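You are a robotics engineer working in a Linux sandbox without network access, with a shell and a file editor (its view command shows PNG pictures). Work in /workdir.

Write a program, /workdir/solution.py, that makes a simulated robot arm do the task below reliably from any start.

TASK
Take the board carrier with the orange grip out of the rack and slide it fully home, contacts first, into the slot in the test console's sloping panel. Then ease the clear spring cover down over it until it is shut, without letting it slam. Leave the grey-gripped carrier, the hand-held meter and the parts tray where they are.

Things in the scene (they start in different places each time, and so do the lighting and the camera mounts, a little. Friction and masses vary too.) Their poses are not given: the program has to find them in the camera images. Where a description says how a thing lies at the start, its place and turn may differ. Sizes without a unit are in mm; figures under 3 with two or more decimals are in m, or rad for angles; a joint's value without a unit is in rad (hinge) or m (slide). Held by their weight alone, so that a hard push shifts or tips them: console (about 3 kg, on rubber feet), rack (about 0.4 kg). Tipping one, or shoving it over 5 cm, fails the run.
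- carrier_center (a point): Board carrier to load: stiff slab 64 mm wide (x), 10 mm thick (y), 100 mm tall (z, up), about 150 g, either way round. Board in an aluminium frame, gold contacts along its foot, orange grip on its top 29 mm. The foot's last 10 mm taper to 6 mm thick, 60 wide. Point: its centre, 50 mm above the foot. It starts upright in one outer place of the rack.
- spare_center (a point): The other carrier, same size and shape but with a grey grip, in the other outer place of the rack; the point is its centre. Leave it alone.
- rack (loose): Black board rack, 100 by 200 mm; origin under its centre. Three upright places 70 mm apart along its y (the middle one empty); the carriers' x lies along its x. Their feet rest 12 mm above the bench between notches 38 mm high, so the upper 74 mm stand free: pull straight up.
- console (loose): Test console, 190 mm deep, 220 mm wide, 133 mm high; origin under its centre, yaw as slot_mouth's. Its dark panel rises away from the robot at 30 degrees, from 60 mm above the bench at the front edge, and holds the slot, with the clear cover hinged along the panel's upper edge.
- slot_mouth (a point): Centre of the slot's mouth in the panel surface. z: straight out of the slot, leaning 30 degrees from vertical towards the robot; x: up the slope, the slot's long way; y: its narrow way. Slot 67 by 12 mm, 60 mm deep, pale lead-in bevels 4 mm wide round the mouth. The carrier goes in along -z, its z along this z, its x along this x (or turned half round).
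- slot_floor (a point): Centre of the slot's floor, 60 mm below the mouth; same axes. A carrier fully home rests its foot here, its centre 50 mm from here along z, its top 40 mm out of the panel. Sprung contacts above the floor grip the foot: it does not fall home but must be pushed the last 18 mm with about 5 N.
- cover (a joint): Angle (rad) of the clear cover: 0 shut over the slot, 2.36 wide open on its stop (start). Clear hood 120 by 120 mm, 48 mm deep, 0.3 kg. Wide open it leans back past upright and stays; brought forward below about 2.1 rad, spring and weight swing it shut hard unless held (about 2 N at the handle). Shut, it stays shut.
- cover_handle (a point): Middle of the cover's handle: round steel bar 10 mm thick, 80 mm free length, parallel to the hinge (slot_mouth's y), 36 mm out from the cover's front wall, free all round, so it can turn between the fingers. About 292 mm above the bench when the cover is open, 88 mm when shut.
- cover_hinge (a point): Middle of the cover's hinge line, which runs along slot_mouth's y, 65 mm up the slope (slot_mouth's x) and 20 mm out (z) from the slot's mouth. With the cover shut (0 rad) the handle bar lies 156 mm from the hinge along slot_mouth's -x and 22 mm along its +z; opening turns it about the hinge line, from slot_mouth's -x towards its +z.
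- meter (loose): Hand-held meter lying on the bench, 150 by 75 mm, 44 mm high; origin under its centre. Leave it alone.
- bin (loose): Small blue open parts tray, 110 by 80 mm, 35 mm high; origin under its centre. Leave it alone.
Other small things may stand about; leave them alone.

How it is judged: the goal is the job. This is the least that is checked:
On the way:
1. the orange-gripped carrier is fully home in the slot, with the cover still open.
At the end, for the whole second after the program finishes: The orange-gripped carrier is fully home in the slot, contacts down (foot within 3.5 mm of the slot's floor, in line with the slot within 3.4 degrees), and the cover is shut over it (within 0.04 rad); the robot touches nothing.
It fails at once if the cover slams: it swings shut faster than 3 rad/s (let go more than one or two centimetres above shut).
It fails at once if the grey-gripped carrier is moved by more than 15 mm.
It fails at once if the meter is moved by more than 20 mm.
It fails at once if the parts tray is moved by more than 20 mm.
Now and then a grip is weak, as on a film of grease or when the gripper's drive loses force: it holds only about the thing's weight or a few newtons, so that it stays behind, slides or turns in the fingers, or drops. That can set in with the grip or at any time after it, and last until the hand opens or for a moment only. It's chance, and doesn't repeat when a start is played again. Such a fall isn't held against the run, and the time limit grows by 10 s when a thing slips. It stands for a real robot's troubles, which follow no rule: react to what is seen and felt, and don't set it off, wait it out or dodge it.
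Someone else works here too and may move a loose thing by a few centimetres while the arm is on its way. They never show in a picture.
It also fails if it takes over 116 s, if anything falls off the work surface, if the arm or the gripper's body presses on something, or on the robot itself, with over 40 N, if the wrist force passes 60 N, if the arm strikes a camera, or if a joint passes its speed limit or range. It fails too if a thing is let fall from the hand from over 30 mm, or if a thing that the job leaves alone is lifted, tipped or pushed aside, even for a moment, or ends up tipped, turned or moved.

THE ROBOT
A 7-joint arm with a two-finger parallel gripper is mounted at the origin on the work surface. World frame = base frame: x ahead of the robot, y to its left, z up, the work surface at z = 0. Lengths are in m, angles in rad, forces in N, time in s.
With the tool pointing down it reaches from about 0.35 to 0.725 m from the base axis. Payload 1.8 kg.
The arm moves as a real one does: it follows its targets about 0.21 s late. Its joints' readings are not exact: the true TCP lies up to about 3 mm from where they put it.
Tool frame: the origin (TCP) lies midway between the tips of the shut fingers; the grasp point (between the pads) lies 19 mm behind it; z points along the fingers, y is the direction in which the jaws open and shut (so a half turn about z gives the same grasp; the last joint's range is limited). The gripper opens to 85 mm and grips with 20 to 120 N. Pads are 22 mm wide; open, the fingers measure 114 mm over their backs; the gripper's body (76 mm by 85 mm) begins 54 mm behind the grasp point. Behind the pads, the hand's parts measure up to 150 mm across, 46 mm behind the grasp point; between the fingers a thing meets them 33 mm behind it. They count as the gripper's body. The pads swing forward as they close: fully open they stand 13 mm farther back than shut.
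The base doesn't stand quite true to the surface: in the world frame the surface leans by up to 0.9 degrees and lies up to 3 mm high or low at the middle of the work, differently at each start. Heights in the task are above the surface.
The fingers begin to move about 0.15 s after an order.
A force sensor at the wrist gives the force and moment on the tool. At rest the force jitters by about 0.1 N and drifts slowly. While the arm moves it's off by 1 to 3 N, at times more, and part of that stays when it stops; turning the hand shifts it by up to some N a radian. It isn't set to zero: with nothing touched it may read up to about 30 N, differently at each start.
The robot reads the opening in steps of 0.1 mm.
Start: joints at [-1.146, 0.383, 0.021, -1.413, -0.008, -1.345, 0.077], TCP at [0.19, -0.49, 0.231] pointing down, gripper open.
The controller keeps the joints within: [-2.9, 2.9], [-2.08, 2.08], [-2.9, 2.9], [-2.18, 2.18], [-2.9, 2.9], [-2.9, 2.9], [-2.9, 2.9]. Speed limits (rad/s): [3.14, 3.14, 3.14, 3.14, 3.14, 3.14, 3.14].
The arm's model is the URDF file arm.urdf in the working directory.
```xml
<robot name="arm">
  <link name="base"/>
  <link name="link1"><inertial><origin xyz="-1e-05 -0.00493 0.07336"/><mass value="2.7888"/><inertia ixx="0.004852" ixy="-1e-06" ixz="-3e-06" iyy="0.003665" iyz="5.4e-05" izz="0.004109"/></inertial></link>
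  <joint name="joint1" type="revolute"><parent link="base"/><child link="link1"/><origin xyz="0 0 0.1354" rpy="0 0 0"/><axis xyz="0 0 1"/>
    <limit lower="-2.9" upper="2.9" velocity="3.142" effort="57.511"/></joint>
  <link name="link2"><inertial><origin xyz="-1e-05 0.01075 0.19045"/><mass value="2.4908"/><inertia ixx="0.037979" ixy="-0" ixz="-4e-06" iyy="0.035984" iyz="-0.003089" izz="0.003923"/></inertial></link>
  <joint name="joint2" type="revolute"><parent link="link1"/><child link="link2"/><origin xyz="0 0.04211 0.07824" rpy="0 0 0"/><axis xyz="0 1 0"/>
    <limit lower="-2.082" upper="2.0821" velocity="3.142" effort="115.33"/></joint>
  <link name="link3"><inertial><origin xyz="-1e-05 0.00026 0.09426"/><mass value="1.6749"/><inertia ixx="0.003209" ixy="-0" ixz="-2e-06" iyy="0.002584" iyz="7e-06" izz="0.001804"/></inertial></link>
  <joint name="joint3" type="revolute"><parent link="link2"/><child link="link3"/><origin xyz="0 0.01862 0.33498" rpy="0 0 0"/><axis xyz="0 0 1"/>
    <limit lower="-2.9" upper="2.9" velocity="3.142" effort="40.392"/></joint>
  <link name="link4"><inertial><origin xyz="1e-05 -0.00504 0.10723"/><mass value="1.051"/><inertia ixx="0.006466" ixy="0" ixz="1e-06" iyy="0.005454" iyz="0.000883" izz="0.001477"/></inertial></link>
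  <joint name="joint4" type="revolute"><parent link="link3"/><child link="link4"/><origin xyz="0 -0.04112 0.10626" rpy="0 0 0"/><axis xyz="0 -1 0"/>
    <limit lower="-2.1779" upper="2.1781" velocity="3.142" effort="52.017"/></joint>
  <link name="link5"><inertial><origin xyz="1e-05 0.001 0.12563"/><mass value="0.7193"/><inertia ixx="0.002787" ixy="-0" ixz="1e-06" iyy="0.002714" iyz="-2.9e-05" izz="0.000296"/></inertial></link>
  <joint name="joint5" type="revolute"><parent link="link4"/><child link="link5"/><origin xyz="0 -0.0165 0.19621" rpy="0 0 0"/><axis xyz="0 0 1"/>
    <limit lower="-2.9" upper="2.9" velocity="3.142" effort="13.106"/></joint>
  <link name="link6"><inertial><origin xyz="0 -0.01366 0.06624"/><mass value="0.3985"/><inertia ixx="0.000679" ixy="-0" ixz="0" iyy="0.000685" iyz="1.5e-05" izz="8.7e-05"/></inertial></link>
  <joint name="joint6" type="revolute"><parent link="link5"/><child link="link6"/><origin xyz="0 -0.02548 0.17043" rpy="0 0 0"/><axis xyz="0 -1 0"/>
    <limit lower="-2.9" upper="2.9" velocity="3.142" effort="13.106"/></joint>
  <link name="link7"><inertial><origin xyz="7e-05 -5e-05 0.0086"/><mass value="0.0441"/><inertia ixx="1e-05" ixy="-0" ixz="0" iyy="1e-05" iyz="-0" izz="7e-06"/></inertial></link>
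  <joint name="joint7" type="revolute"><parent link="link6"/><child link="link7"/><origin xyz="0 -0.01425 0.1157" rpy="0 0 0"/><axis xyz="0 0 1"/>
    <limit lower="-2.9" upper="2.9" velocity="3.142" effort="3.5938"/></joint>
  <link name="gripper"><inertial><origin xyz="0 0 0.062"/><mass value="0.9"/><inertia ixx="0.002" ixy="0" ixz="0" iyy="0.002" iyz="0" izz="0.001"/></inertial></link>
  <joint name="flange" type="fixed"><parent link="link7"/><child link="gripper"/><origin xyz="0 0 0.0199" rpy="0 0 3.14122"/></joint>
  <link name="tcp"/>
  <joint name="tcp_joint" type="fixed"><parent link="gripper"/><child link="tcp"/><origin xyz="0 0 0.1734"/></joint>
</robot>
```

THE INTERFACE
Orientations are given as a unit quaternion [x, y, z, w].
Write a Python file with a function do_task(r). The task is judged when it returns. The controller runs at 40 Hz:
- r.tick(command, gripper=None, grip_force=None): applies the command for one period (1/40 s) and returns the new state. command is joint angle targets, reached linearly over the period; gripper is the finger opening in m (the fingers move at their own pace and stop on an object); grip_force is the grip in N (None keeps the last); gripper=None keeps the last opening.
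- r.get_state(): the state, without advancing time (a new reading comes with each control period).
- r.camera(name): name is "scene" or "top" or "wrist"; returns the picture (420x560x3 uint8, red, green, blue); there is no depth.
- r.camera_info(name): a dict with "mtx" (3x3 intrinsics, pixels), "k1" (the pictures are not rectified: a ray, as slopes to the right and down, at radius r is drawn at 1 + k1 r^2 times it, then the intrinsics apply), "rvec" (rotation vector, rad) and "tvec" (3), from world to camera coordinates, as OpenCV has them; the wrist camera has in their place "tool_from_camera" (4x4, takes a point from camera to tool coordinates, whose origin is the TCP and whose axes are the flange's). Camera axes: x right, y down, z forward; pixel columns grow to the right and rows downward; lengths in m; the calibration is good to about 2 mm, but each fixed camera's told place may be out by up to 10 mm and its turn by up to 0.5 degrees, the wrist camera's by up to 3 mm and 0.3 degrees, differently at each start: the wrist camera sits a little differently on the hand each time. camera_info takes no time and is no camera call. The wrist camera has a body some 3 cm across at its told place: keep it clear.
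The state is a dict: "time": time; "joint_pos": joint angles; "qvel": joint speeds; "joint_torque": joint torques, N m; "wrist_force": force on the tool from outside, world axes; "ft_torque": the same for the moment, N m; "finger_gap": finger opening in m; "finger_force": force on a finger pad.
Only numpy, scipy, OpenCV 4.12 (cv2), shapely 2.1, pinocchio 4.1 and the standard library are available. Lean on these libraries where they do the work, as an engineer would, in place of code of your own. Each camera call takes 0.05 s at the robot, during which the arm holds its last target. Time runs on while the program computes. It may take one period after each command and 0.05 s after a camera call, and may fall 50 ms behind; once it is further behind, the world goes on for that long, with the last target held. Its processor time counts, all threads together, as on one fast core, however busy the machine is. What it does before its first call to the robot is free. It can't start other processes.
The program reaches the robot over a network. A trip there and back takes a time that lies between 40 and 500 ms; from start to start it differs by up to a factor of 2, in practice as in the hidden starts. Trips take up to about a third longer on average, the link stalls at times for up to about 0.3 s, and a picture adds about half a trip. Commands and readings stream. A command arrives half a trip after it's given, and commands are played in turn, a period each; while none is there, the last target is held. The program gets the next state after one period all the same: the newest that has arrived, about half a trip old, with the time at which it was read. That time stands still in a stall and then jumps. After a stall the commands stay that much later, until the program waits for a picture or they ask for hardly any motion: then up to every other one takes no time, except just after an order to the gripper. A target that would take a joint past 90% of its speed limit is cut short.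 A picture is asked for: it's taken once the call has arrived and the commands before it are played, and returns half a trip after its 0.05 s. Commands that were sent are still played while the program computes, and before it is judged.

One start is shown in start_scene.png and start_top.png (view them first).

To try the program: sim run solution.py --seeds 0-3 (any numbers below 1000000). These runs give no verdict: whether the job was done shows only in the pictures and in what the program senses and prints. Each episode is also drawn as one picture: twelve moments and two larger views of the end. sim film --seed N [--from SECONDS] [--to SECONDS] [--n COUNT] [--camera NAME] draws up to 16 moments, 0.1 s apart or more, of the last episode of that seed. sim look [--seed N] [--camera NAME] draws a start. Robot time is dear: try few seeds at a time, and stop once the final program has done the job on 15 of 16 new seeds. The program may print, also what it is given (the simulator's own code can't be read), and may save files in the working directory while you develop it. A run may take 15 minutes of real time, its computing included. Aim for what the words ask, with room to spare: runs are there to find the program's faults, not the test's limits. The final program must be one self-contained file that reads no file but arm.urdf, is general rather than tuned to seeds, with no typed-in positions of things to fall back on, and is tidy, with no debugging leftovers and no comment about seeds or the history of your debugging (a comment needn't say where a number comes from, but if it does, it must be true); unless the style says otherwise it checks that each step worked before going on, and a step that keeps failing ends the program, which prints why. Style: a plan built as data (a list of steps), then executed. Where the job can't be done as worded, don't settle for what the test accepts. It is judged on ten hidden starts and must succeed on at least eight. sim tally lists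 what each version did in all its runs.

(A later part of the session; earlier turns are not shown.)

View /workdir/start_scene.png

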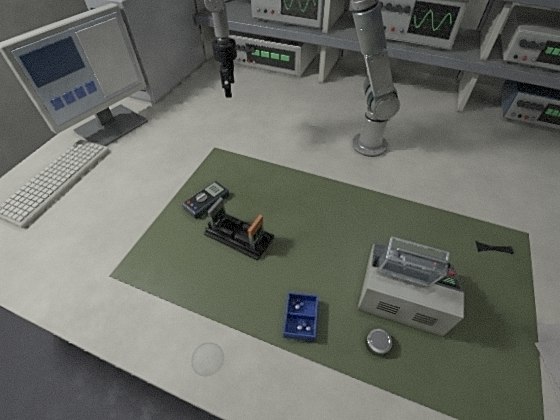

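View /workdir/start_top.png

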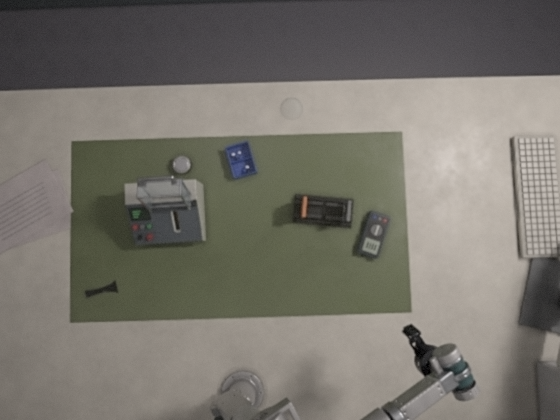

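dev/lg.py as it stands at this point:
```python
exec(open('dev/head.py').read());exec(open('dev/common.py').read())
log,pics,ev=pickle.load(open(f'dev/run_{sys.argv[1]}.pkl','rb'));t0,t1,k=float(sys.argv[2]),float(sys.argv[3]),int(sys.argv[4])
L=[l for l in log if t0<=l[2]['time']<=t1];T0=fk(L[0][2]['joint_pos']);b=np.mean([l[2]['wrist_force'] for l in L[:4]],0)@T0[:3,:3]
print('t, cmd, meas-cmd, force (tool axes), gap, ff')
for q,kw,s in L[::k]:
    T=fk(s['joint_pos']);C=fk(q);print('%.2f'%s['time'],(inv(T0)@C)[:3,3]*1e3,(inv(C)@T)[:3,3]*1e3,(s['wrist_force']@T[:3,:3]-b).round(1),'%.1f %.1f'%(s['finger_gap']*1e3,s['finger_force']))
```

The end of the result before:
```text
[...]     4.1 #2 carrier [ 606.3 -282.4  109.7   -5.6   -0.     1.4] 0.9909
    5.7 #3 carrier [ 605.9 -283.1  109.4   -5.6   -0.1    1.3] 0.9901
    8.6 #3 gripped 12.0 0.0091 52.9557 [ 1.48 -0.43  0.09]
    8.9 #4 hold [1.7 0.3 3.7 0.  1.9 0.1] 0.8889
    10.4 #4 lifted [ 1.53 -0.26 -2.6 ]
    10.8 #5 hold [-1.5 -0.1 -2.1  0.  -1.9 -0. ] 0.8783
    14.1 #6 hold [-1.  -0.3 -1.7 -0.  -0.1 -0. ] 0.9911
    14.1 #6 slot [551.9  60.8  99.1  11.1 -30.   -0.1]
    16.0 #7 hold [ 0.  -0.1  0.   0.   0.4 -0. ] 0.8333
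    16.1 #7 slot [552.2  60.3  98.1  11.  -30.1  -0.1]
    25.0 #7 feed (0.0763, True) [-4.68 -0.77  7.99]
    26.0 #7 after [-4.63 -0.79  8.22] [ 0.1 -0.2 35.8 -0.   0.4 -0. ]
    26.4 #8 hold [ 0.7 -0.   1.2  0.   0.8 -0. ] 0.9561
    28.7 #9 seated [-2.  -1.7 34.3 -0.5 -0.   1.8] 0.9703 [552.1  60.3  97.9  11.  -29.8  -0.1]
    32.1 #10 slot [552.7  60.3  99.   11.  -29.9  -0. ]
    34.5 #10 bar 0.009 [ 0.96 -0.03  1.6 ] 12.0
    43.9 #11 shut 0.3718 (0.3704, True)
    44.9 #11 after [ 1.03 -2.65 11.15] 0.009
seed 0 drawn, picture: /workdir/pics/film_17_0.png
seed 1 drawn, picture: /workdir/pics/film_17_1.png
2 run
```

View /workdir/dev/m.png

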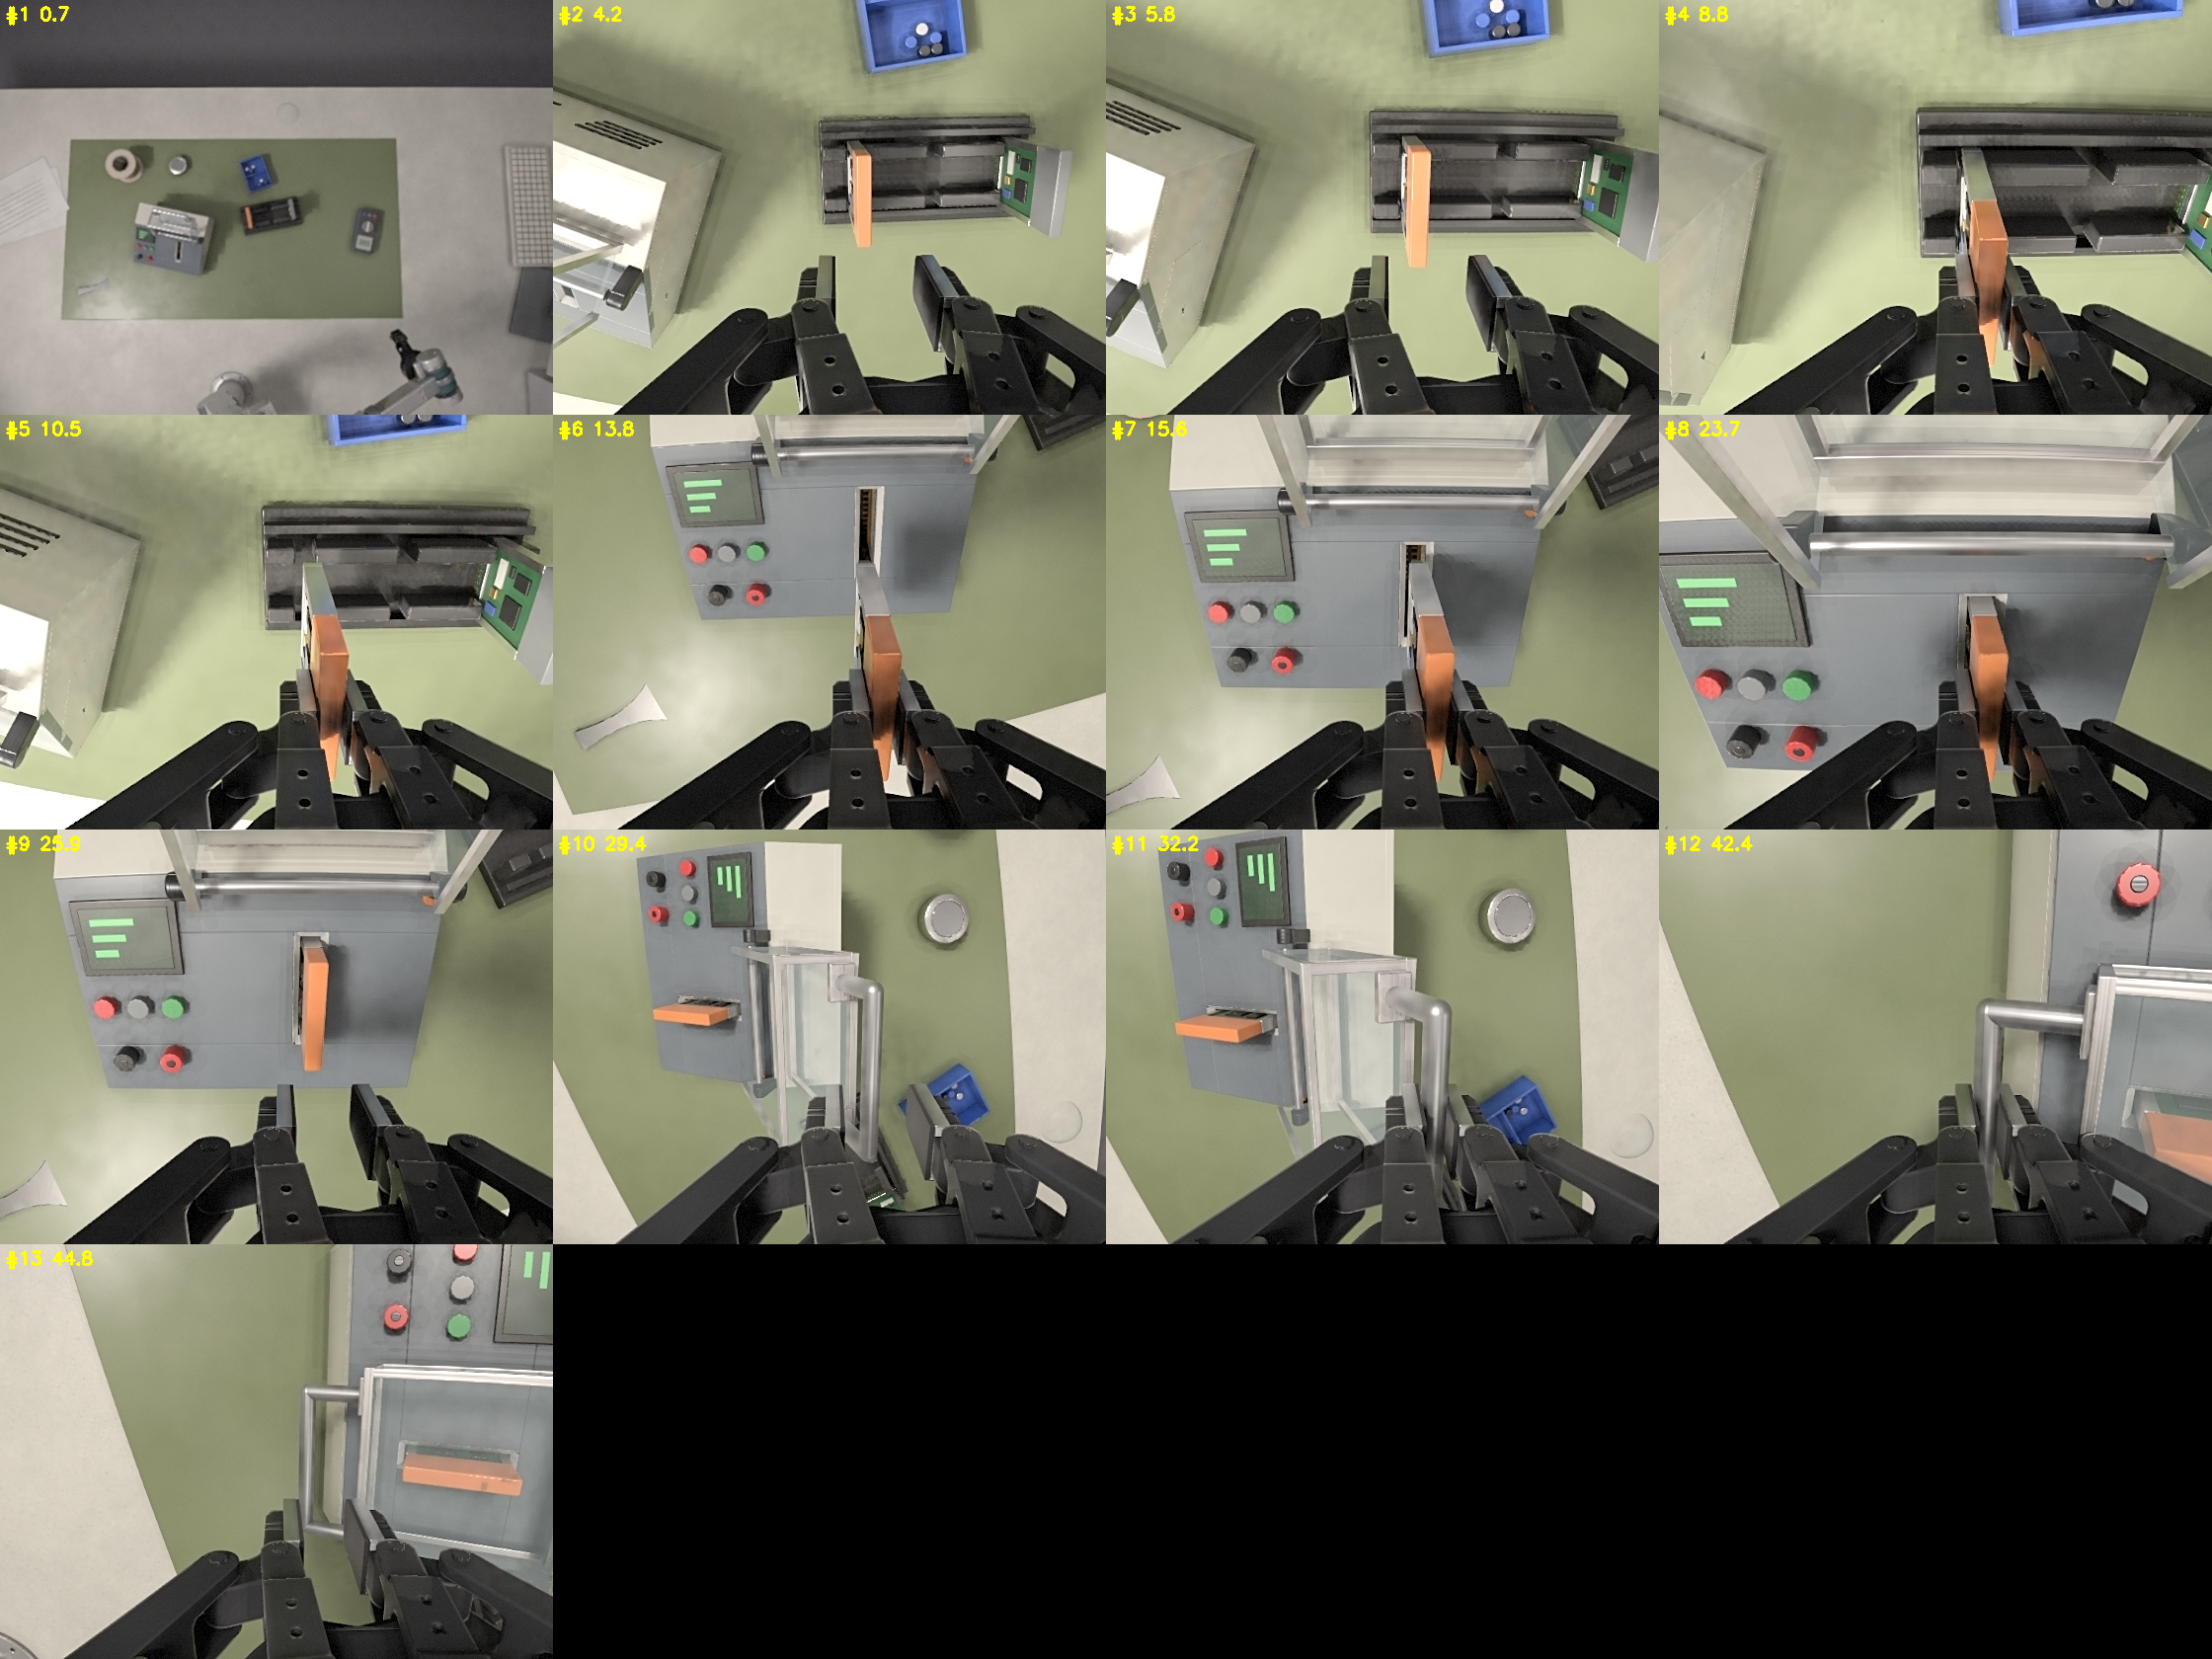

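```bash
cd /workdir; python3 dev/lg.py 897877 15.6 23.5 8;python3 dev/lg.py 342283 16.1 26 10; python3 dev/lg.py 897877 31.2 44 10; python3 dev/lg.py 342283 33.8 46.5 12;  python3 dev/lg.py 897877 8.5 10.3 3
```

View /workdir/pics/film_17_1.png

```text
t, cmd, meas-cmd, force (tool axes), gap, ff
15.67 [0.01 0.21 0.07] [-0.01 -0.21 -0.07] [-0.1  0.   0.1] 9.1 52.5
15.87 [0.03 0.21 0.16] [-0.05 -0.15 -0.13] [-0.2 -0.3 -0.1] 9.1 52.5
16.07 [0.83 0.22 3.63] [-0.9  -0.14 -3.57] [0.  0.  0.2] 9.1 52.5
16.27 [1.18 0.22 5.17] [-1.19 -0.62 -3.94] [ 0.2  0.4 -0.4] 9.1 52.5
16.47 [1.7  0.22 7.46] [-1.23 -0.71 -3.61] [-0.3 -0.  -0.2] 9.1 52.5
16.67 [2.19 0.22 9.58] [-1.02 -0.36 -3.78] [-0.2 -0.5 -0.3] 9.1 52.5
16.87 [ 2.7   0.22 11.82] [-0.91 -0.13 -3.73] [ 0.1 -0.3  0.1] 9.1 52.5
17.07 [ 3.21  0.23 14.02] [-0.88 -0.08 -3.76] [ 0.1  0.2 -0.1] 9.1 52.5
17.27 [ 3.71  0.23 16.24] [-0.88 -0.07 -3.75] [-0.1 -0.1 -0.1] 9.1 52.5
17.47 [ 4.22  0.23 18.45] [-0.88 -0.12 -3.78] [0.  0.5 0.2] 9.1 52.5
17.67 [ 4.77  0.23 20.84] [-0.93 -0.1  -3.95] [-0.7  0.2  0. ] 9.1 52.5
17.87 [ 5.59  0.23 24.41] [-1.22 -0.11 -5.3 ] [-0.3 -0.4 -0.1] 9.1 52.5
18.07 [ 6.61  0.24 28.87] [-1.61 -0.14 -6.9 ] [-0.  -0.9 -0.6] 9.1 52.5
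18.27 [ 7.65  0.24 33.44] [-1.79 -0.14 -7.68] [-0.3 -0.1  0.2] 9.1 52.5
18.47 [ 8.66  0.24 37.82] [-1.74 -0.11 -7.46] [ 0.1 -0.   0.2] 9.1 52.5
18.67 [ 9.68  0.25 42.28] [-1.64  0.07 -7.55] [-0.4 -0.1  0.2] 9.1 52.5
18.87 [10.7   0.25 46.72] [-1.64  0.09 -7.53] [-0.2 -0.5  0.1] 9.1 52.5
19.07 [11.72  0.25 51.17] [-1.66  0.05 -7.54] [-0.3  0.2  0. ] 9.1 52.5
19.27 [12.73  0.26 55.61] [-1.67  0.05 -7.54] [-0.6 -0.3 -0. ] 9.1 52.5
19.47 [13.75  0.26 60.05] [-1.66  0.06 -7.54] [-0.6 -0.  -0.2] 9.1 52.5
19.67 [14.36  0.26 62.73] [-1.27  0.12 -5.98] [-1.  -0.3 -2.3] 9.1 52.8
19.87 [14.77  0.26 64.48] [-0.72  0.09 -3.75] [-0.7  1.  -2. ] 9.1 52.8
20.07 [15.04  0.26 65.65] [-0.48  0.1  -2.46] [-0.2  0.  -1.3] 9.1 52.7
20.27 [15.21  0.27 66.41] [-0.32  0.09 -1.59] [-0.3  0.2 -1.5] 9.1 52.7
20.47 [15.43  0.27 67.35] [-0.33  0.08 -1.48] [-0.3  0.6 -1.5] 9.1 52.7
20.67 [15.63  0.27 68.23] [-0.34  0.1  -1.51] [-0.1  0.1 -1.2] 9.1 52.7
20.87 [15.83  0.27 69.13] [-0.34  0.1  -1.5 ] [-0.4  0.2 -1.5] 9.1 52.7
21.07 [16.04  0.27 70.02] [-0.34  0.09 -1.5 ] [-0.4  0.3 -1.6] 9.1 52.7
21.27 [16.24  0.27 70.92] [-0.34  0.07 -1.51] [-0.3 -0.  -1.8] 9.1 52.7
21.47 [16.45  0.27 71.81] [-0.36  0.06 -1.5 ] [-0.7  0.2 -1.6] 9.1 52.7
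21.67 [16.65  0.27 72.71] [-0.36  0.09 -1.5 ] [-0.6 -0.2 -1.2] 9.1 52.7
21.87 [16.86  0.27 73.6 ] [-0.39  0.08 -1.48] [-0.2 -0.1 -1.9] 9.1 52.7
22.07 [17.06  0.27 74.49] [-0.39  0.07 -1.5 ] [-0.2  0.  -2.1] 9.1 52.7
22.27 [17.19  0.27 75.04] [-0.57 -0.06 -1.74] [-2.8  0.7 -8.9] 9.1 53.8
22.47 [17.2   0.27 75.12] [-0.65 -0.15 -1.66] [ -4.8   1.6 -14.1] 9.1 54.6
22.67 [17.2   0.27 75.12] [-0.67 -0.18 -1.62] [ -5.3   2.2 -16.1] 9.1 54.8
22.87 [17.2   0.27 75.12] [-0.67 -0.19 -1.61] [ -4.8   1.6 -16.2] 9.1 54.9
23.07 [17.2   0.27 75.12] [-0.67 -0.21 -1.62] [ -5.4   2.1 -16.3] 9.1 54.9
23.27 [17.2   0.27 75.12] [-0.68 -0.2  -1.61] [ -5.1   1.9 -16. ] 9.1 54.9
23.47 [17.2   0.27 75.12] [-0.69 -0.19 -1.61] [ -5.2   2.1 -16.1] 9.1 54.9
t, cmd, meas-cmd, force (tool axes), gap, ff
16.12 [-0.04  0.03  0.04] [ 0.04 -0.03 -0.04] [-0.1 -0.1  0.1] 9.1 52.7
16.37 [0.08 0.03 0.59] [-0.13 -0.01 -0.54] [-0.1  0.1 -0.1] 9.1 52.7
16.62 [0.92 0.03 4.51] [-0.98 -0.01 -4.43] [ 0.2 -0.3 -0.2] 9.1 52.7
16.87 [1.33 0.03 6.4 ] [-0.65 -0.01 -3.61] [0.4 0.  0.2] 9.1 52.7
17.12 [1.91 0.04 9.13] [-1.03 -0.01 -3.98] [0.3 0.  0. ] 9.1 52.7
17.37 [ 2.44  0.04 11.57] [-0.91  0.08 -3.81] [0.5 0.4 0.6] 9.1 52.7
17.62 [ 2.97  0.04 14.09] [-0.93  0.06 -3.89] [ 0.3 -0.3  0. ] 9.1 52.7
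17.87 [ 3.51  0.04 16.59] [-0.88  0.09 -3.86] [ 1.1 -0.3 -0.2] 9.1 52.7
18.12 [ 4.05  0.04 19.09] [-0.9   0.09 -3.88] [ 0.8  0.2 -0.2] 9.1 52.7
18.37 [ 4.73  0.04 22.28] [-1.08  0.14 -4.54] [ 0.7  0.4 -0.4] 9.1 52.7
18.62 [ 5.71  0.04 26.84] [-1.55  0.17 -6.4 ] [ 0.7 -0.2  0. ] 9.1 52.7
18.87 [ 6.86  0.04 32.24] [-2.01  0.17 -7.83] [ 0.7  0.4 -0.6] 9.1 52.7
19.12 [ 7.91  0.04 37.11] [-2.26  0.25 -7.55] [-0.   0.4  0.2] 9.1 52.7
19.37 [ 9.01  0.04 42.26] [-2.68  0.27 -7.56] [0.6 0.5 0.1] 9.1 52.7
19.62 [10.1   0.04 47.35] [-3.17  0.28 -7.37] [ 0.1 -0.  -0.3] 9.1 52.7
19.87 [11.18  0.04 52.39] [-2.19  0.01 -7.71] [0.4 0.4 0.2] 9.1 52.7
20.12 [12.26  0.04 57.4 ] [-1.78 -0.06 -7.74] [ 0.1 -0.4 -0.1] 9.1 52.7
20.37 [13.21  0.04 61.86] [-1.55  0.23 -7.27] [ 0.4  0.5 -0.1] 9.1 52.7
20.62 [13.65  0.04 63.92] [-0.89  0.6  -4.65] [-0.6  0.8 -2.4] 9.1 53.0
20.87 [13.99  0.05 65.51] [-0.53  0.58 -2.87] [-0.1  0.8 -1.6] 9.1 52.9
21.12 [14.2   0.05 66.45] [-0.41  0.6  -1.76] [ 0.2  0.4 -1.2] 9.1 52.9
21.37 [14.41  0.05 67.45] [-0.41  0.58 -1.51] [ 0.5  0.3 -1.1] 9.1 52.9
21.62 [14.62  0.05 68.41] [-0.42  0.44 -1.55] [ 0.1  0.3 -1.5] 9.1 52.8
21.87 [14.83  0.05 69.43] [-0.4   0.29 -1.53] [ 0.1  0.9 -1.7] 9.1 52.8
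22.12 [15.04  0.05 70.41] [-0.36  0.21 -1.55] [ 0.2  0.5 -1. ] 9.1 52.8
22.37 [15.26  0.05 71.41] [-0.33  0.2  -1.57] [ 0.1  0.7 -1.4] 9.1 52.8
22.62 [15.47  0.05 72.39] [-0.34  0.16 -1.55] [ 0.4  0.7 -1.6] 9.1 52.9
22.87 [15.68  0.05 73.38] [-0.31  0.12 -1.55] [ 0.5  0.8 -1.4] 9.1 52.9
23.12 [15.89  0.05 74.37] [-0.31  0.1  -1.56] [ 0.4  0.6 -1.4] 9.1 52.9
23.37 [16.07  0.05 75.21] [-0.32  0.11 -1.4 ] [ 0.3  1.  -1.5] 9.1 52.9
23.62 [16.1   0.05 75.32] [-0.18  0.11 -0.8 ] [-0.5  0.6 -4.5] 9.1 53.3
23.87 [16.1   0.05 75.33] [-0.15  0.16 -0.73] [-2.1 -0.1 -9. ] 9.1 54.0
24.12 [16.1   0.05 75.33] [-0.17  0.18 -0.7 ] [-2.   0.1 -9. ] 9.1 54.1
24.37 [16.1   0.05 75.33] [-0.16  0.17 -0.71] [-1.8 -0.  -9.1] 9.1 54.1
24.62 [16.1   0.05 75.33] [-0.16  0.19 -0.7 ] [-2.1  0.  -9.1] 9.1 54.1
24.87 [16.1   0.05 75.33] [-0.16  0.15 -0.7 ] [-2.1 -0.1 -9.3] 9.1 54.1
25.12 [16.1   0.05 75.33] [-0.16  0.16 -0.71] [-2.2  0.1 -9.3] 9.1 54.1
25.37 [16.1   0.05 75.33] [-0.17  0.18 -0.7 ] [-2.3  0.1 -9.2] 9.1 54.1
25.62 [16.1   0.05 75.33] [-0.14  0.19 -0.72] [-2.1 -0.2 -9.1] 9.1 54.1
25.87 [16.1   0.05 75.33] [-0.16  0.16 -0.71] [-2.3 -0.3 -9.1] 9.1 54.1
t, cmd, meas-cmd, force (tool axes), gap, ff
31.22 [-0.04  0.1   1.65] [ 0.04 -0.1  -1.65] [-0.2  0.2 -0.4] 28.0 0.0
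31.47 [-0.04  0.1   1.65] [ 0.04  0.02 -0.22] [-0.1 -0.4 -0.5] 28.0 0.0
31.72 [-0.04  0.1   1.65] [ 0.    0.03 -0.05] [-0.1 -0.  -0.3] 13.5 0.0
32.23 [-0.04 -0.13  1.5 ] [-0.1   0.81 -0.05] [ 0.2  0.8 -1.3] 9.1 22.6
32.48 [-0.04 -6.12 -2.21] [-0.1   6.76  3.64] [ 0.3  0.8 -1.4] 9.1 22.6
32.73 [ -0.04 -20.05  -9.53] [-0.22 19.07  9.96] [ 1.8  2.9 -3.9] 9.1 22.8
32.98 [ -0.01 -36.31 -16.04] [-0.36 22.98  9.21] [ 1.9  3.1 -3.1] 9.1 22.7
33.23 [  0.02 -53.19 -20.71] [-0.45 23.67  6.1 ] [ 1.8  3.9 -4.7] 9.1 22.6
33.48 [  0.06 -70.47 -23.53] [-0.62 23.03  3.55] [ 2.4  2.5 -4.9] 9.1 22.7
33.73 [  0.08 -87.96 -24.39] [-0.67 23.08  1.64] [ 0.9  1.6 -3.9] 9.1 23.1
33.98 [   0.09 -105.44  -23.25] [-0.73 23.32 -0.75] [-0.3  1.3 -3.4] 9.1 22.9
34.23 [   0.09 -122.69  -20.17] [-0.73 23.17 -3.29] [-0.7  1.1 -1. ] 9.1 22.7
34.48 [   0.08 -139.5   -15.2 ] [-0.79 22.96 -6.2 ] [-0.5  0.7 -1.7] 9.1 22.6
34.73 [   0.08 -155.64   -8.39] [-0.83 22.08 -8.85] [-0.7  0.6 -1.7] 9.1 22.5
34.98 [   0.08 -170.94    0.16] [ -0.87  19.94 -11.28] [-1.1 -0.5 -0.5] 9.1 22.3
35.23 [   0.08 -185.19   10.34] [ -0.91  19.49 -13.53] [-0.7  0.5 -1.6] 9.1 22.4
35.48 [   0.08 -198.23   22.04] [ -0.88  18.09 -15.68] [-2.2 -0.5 -1.7] 9.1 22.4
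35.73 [   0.07 -209.88   35.11] [ -0.85  16.31 -17.53] [-0.9 -0.6 -1. ] 9.1 22.4
35.98 [   0.07 -220.02   49.39] [ -0.84  14.23 -19.19] [-1.2  0.3 -0.8] 9.1 22.4
36.23 [   0.07 -228.51   64.7 ] [ -0.78  12.31 -21.42] [-1.4 -0.6  0.9] 9.1 22.2
36.48 [   0.07 -235.26   80.85] [ -0.76   9.63 -22.61] [-1.4  0.4 -0.1] 9.1 22.0
36.73 [   0.07 -240.17   97.65] [ -0.71   6.86 -22.81] [-1.9 -0.7  0.3] 9.1 22.0
36.98 [   0.07 -242.92  112.75] [ -0.62   4.09 -21.13] [-2.2  0.4 -0.3] 9.1 21.9
37.23 [   0.06 -244.    124.07] [ -0.56   1.86 -16.37] [-3.4  0.2  0. ] 9.1 21.7
37.48 [   0.05 -244.27  132.8 ] [ -0.47   0.84 -12.9 ] [-4.7  0.3  0.3] 9.1 21.5
37.73 [   0.   -244.14  139.68] [ -0.41   0.38 -10.08] [-4.1  0.9 -0.5] 9.1 21.4
37.98 [  -0.03 -243.83  145.01] [-0.35  0.24 -7.89] [-4.2  1.4 -0.2] 9.1 21.3
38.23 [  -0.07 -243.45  149.16] [-0.25  0.26 -6.19] [-4.8  2.3 -0.5] 9.1 21.2
38.48 [  -0.13 -243.06  152.37] [-0.16  0.33 -4.87] [-3.8  2.7 -0.3] 9.1 21.2
38.73 [  -0.18 -242.69  154.87] [-0.1   0.43 -3.85] [-3.6  3.2 -0.6] 9.1 21.1
38.98 [  -0.24 -242.35  156.8 ] [-0.02  0.5  -3.06] [-3.4  3.7 -0.7] 9.1 21.1
39.23 [  -0.29 -242.05  158.33] [ 0.06  0.58 -2.49] [-3.5  2.8 -0.7] 9.1 21.1
39.48 [  -0.35 -241.71  160.02] [ 0.09  0.51 -2.47] [-4.   3.3 -1. ] 9.1 21.1
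39.73 [  -0.4  -241.37  161.63] [ 0.17  0.48 -2.47] [-4.   3.7 -1.2] 9.1 21.0
39.98 [  -0.46 -241.    163.26] [ 0.24  0.43 -2.5 ] [-3.7  3.4 -0.9] 9.1 21.0
40.23 [  -0.51 -240.62  164.87] [ 0.29  0.4  -2.52] [-4.   3.3 -1.7] 9.1 21.1
40.48 [  -0.57 -240.25  166.33] [ 0.34  0.32 -2.52] [-4.2  3.3 -4.9] 9.1 21.3
40.73 [  -0.64 -239.83  167.81] [ 0.46  0.17 -2.56] [-4.1  2.9 -7. ] 9.1 21.5
40.98 [  -0.7  -239.45  169.08] [ 0.52  0.08 -2.59] [-4.4  2.  -8.6] 9.1 21.7
41.23 [  -0.74 -239.27  169.7 ] [ 0.59  0.13 -2.04] [ -4.7   2.  -10.2] 9.1 21.9
41.48 [  -0.74 -239.27  169.7 ] [ 0.58  0.32 -1.24] [ -4.1   1.7 -11.4] 9.1 22.0
41.73 [  -0.74 -239.27  169.7 ] [ 0.61  0.38 -1.16] [ -4.5   1.3 -11.7] 9.1 22.0
41.98 [  -0.74 -239.27  169.7 ] [ 0.57  0.37 -1.15] [ -4.5   1.6 -11.6] 9.1 22.0
42.50 [  -0.74 -239.27  169.7 ] [ 0.56  0.37 -1.14] [ -4.7   1.4 -11.4] 9.1 22.0
42.75 [  -0.74 -239.27  169.7 ] [ 2.59 -3.43 -0.21] [-4.2 -0.9 -7.6] 16.2 1.2
43.00 [  -0.72 -239.04  164.21] [ 3.64 -5.3   5.52] [-3.4 -2.2 -9.7] 19.9 1.9
43.25 [  -0.71 -238.18  139.74] [ 3.41 -5.55 29.39] [-0.9  1.1 -6.7] 20.1 1.1
43.50 [  -0.7  -237.31  114.75] [ 4.63 -6.82 36.2 ] [0.5 1.1 0.7] 20.1 0.6
43.75 [  -0.7  -236.45   89.77] [ 2.19 -3.14 34.46] [-0.4 -0.5 -1. ] 19.9 0.0
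44.00 [  -0.73 -235.81   70.26] [ 0.8  -0.89 28.58] [-1.1 -0.4 -0.7] 19.9 0.0
t, cmd, meas-cmd, force (tool axes), gap, ff
33.81 [-0.06 -0.01  0.85] [ 0.06  0.01 -0.85] [0.  0.3 0.1] 28.0 0.0
34.11 [-0.06 -0.01  0.85] [-0.02  0.04 -0.12] [ 0.  -0.2  0.1] 28.0 0.0
34.41 [-0.06 -0.01  0.85] [-0.24  1.72 -0.29] [ 0.1  0.6 -1.6] 9.0 22.7
35.05 [-0.06 -3.56 -1.42] [-0.21  5.19  1.97] [-0.2  0.8 -1.8] 9.0 22.7
35.35 [ -0.06 -18.48  -9.61] [-0.27 19.49  9.98] [ 0.3  4.5 -6.2] 9.0 23.1
35.65 [ -0.05 -37.82 -17.55] [-0.4  27.81 11.36] [-0.2  5.1 -5.8] 9.0 23.0
35.95 [ -0.05 -58.06 -22.81] [-0.54 29.05  8.35] [-0.2  3.3 -6.5] 9.0 23.1
36.25 [ -0.05 -78.83 -25.26] [-0.66 28.33  5.16] [ 0.   1.9 -4. ] 9.0 23.5
36.55 [ -0.05 -99.76 -24.83] [-0.68 26.86  1.32] [ 0.1  1.4 -0.8] 9.0 23.1
36.85 [  -0.05 -120.46  -21.6 ] [-0.79 26.51 -2.64] [-0.3  0.5  0.7] 9.0 22.6
37.15 [  -0.05 -140.54  -15.64] [-0.91 26.03 -6.54] [-0.3  1.1  0.7] 9.0 22.5
37.45 [  -0.05 -159.64   -7.06] [ -1.    24.1  -10.15] [-0.6  0.9 -0.2] 9.0 22.1
37.75 [  -0.05 -177.44    3.99] [ -1.06  23.23 -13.57] [-0.7  0.  -0. ] 9.0 22.0
38.05 [  -0.05 -193.61   17.32] [ -1.05  21.54 -16.43] [-0.6 -0.  -0.2] 9.0 22.0
38.35 [  -0.06 -207.87   32.68] [ -1.05  19.13 -19.1 ] [-1.7  0.6 -0.8] 9.0 21.9
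38.65 [  -0.06 -219.95   49.8 ] [ -1.03  16.6  -21.44] [-0.4  0.4  0. ] 9.0 21.8
38.95 [  -0.06 -229.66   68.38] [ -1.01  13.74 -23.45] [-1.2 -1.1 -0.1] 9.0 21.6
39.25 [  -0.06 -236.81   88.1 ] [ -0.96  11.45 -26.64] [-1.7  0.1 -0.1] 9.0 21.4
39.55 [  -0.06 -240.78  105.52] [ -0.9    6.88 -23.62] [-2.2 -0.1 -0.2] 9.0 21.1
39.85 [  -0.06 -242.47  119.01] [ -0.81   3.61 -18.34] [-2.6 -0.7  0.2] 9.0 20.8
40.15 [  -0.09 -242.96  129.17] [ -0.69   2.01 -14.15] [-2.6  0.5  0.4] 9.0 20.6
40.45 [  -0.11 -242.89  137.06] [ -0.6    1.35 -10.93] [-3.8  0.3  0.3] 9.0 20.5
40.75 [  -0.17 -242.55  142.98] [-0.5   1.01 -8.49] [-4.   2.1  0.5] 9.0 20.4
41.05 [  -0.25 -242.11  147.51] [-0.41  0.93 -6.61] [-3.8  3.  -0.1] 9.0 20.3
41.35 [  -0.34 -241.65  150.96] [-0.3   0.96 -5.17] [-3.8  3.2 -0.7] 9.0 20.3
41.65 [  -0.42 -241.25  153.59] [-0.2   1.01 -4.05] [-4.   2.4  0.2] 9.0 20.2
41.95 [  -0.5  -240.89  155.62] [-0.08  1.09 -3.2 ] [-4.2  2.7 -0.3] 9.0 20.2
42.25 [  -0.59 -240.58  157.2 ] [ 0.    1.14 -2.57] [-4.3  2.7 -0.3] 9.0 20.2
42.55 [  -0.67 -240.22  158.95] [ 0.1   1.11 -2.6 ] [-3.7  3.1 -0.1] 9.0 20.1
42.85 [  -0.74 -239.86  160.63] [ 0.15  1.09 -2.62] [-4.3  2.3 -0.7] 9.0 20.2
43.15 [  -0.82 -239.5   162.16] [ 0.22  0.98 -2.64] [-3.4  3.1 -3.8] 9.0 20.4
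43.45 [  -0.89 -239.09  163.71] [ 0.32  0.85 -2.67] [-2.9  3.6 -5.4] 9.0 20.7
43.75 [  -0.95 -238.7   165.07] [ 0.39  0.75 -2.71] [-3.3  3.1 -7.9] 9.0 20.8
44.05 [  -1.   -238.46  165.84] [ 0.45  0.78 -2.22] [ -2.9   2.7 -10.5] 9.0 21.0
44.35 [  -1.   -238.46  165.84] [ 0.46  0.92 -1.28] [ -2.7   2.4 -11. ] 9.0 21.2
44.65 [  -1.   -238.46  165.84] [ 0.45  0.94 -1.17] [ -2.8   2.6 -11.4] 9.0 21.2
45.28 [  -1.   -238.46  165.84] [ 0.44  0.95 -1.16] [ -2.6   2.5 -11.5] 9.0 21.2
45.58 [  -1.   -238.46  165.84] [ 0.45  0.96 -1.17] [ -2.9   2.4 -11.3] 9.0 21.2
45.88 [  -1.   -238.52  163.65] [ 7.73 -3.15  4.11] [-0.1 -0.5 -0.5] 19.9 0.1
46.18 [  -0.99 -239.47  135.87] [ 1.   -3.11 31.41] [-0.4 -0.5  0.3] 19.9 0.0
46.48 [  -0.99 -240.52  105.89] [-0.24 -0.91 39.48] [ 1.  -0.3 -1.9] 19.9 0.0
t, cmd, meas-cmd, force (tool axes), gap, ff
8.51 [-0.06  0.12  0.18] [ 0.06 -0.12 -0.18] [-0.  -0.1  1. ] 9.1 52.9
8.85 [-0.06  0.12  0.18] [ 0.07 -0.11 -0.17] [ 0.   0.1 -0. ] 9.1 53.0
8.93 [-0.06  0.12  0.15] [ 0.07 -0.11 -0.13] [-0.2  0.2 -0.3] 9.1 53.0
9.00 [-0.29  0.12 -0.95] [ 0.3  -0.12  0.95] [-0.2  0.1 -0.1] 9.1 53.0
9.07 [-1.11  0.12 -4.87] [ 1.11 -0.09  4.89] [-0.1  0.2 -0.2] 9.1 53.0
9.15 [ -2.32   0.12 -10.58] [ 2.34 -0.1  10.59] [-0.1  0.3 -0.1] 9.1 53.0
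9.22 [ -3.56   0.12 -16.45] [ 3.57 -0.11 16.46] [-0.2  0.4  0.1] 9.1 53.0
9.30 [ -4.81   0.12 -22.32] [ 4.69 -0.14 22.36] [1.3 0.7 0.8] 9.1 52.9
9.38 [ -6.05   0.12 -28.19] [ 3.89 -0.75 28.38] [1.9 0.6 3.6] 9.1 52.6
9.45 [ -7.3    0.12 -34.06] [ 3.59 -1.62 31.53] [0.6 0.2 3.7] 9.1 52.4
9.53 [ -8.54   0.12 -39.93] [ 4.06 -1.04 30.96] [ 0.8 -0.   3.8] 9.1 52.4
9.60 [ -9.79   0.12 -45.8 ] [ 4.74 -0.3  29.52] [1.2 1.4 1.7] 9.1 52.4
9.68 [-11.03   0.12 -51.64] [ 5.2  -0.68 28.52] [0.6 1.2 2.4] 9.1 52.5
9.75 [-12.05   0.12 -56.41] [ 5.16 -0.49 26.71] [0.2 0.8 3.4] 9.1 52.5
9.82 [-12.48   0.12 -58.35] [ 4.39 -0.04 22.28] [1.1 0.4 3.2] 9.1 52.5
9.90 [-12.51   0.12 -58.51] [ 3.33 -0.37 16.29] [-0.1 -0.4  3.6] 9.1 52.5
9.97 [-12.51   0.12 -58.51] [ 2.22 -0.31 10.44] [-0.7 -0.3  3.5] 9.1 52.5
10.05 [-12.51   0.12 -58.51] [1.22 0.19 5.58] [ 0.3 -0.6  3.3] 9.1 52.5
10.12 [-12.51   0.12 -58.51] [ 0.68 -0.02  2.66] [ 1.  -0.5  3.2] 9.1 52.5
10.20 [-12.51   0.12 -58.51] [ 0.34 -0.27  1.38] [ 0.5 -0.   3.3] 9.1 52.5
10.28 [-12.51   0.12 -58.51] [ 0.09 -0.06  0.74] [0.4 0.7 3.2] 9.1 52.5
```

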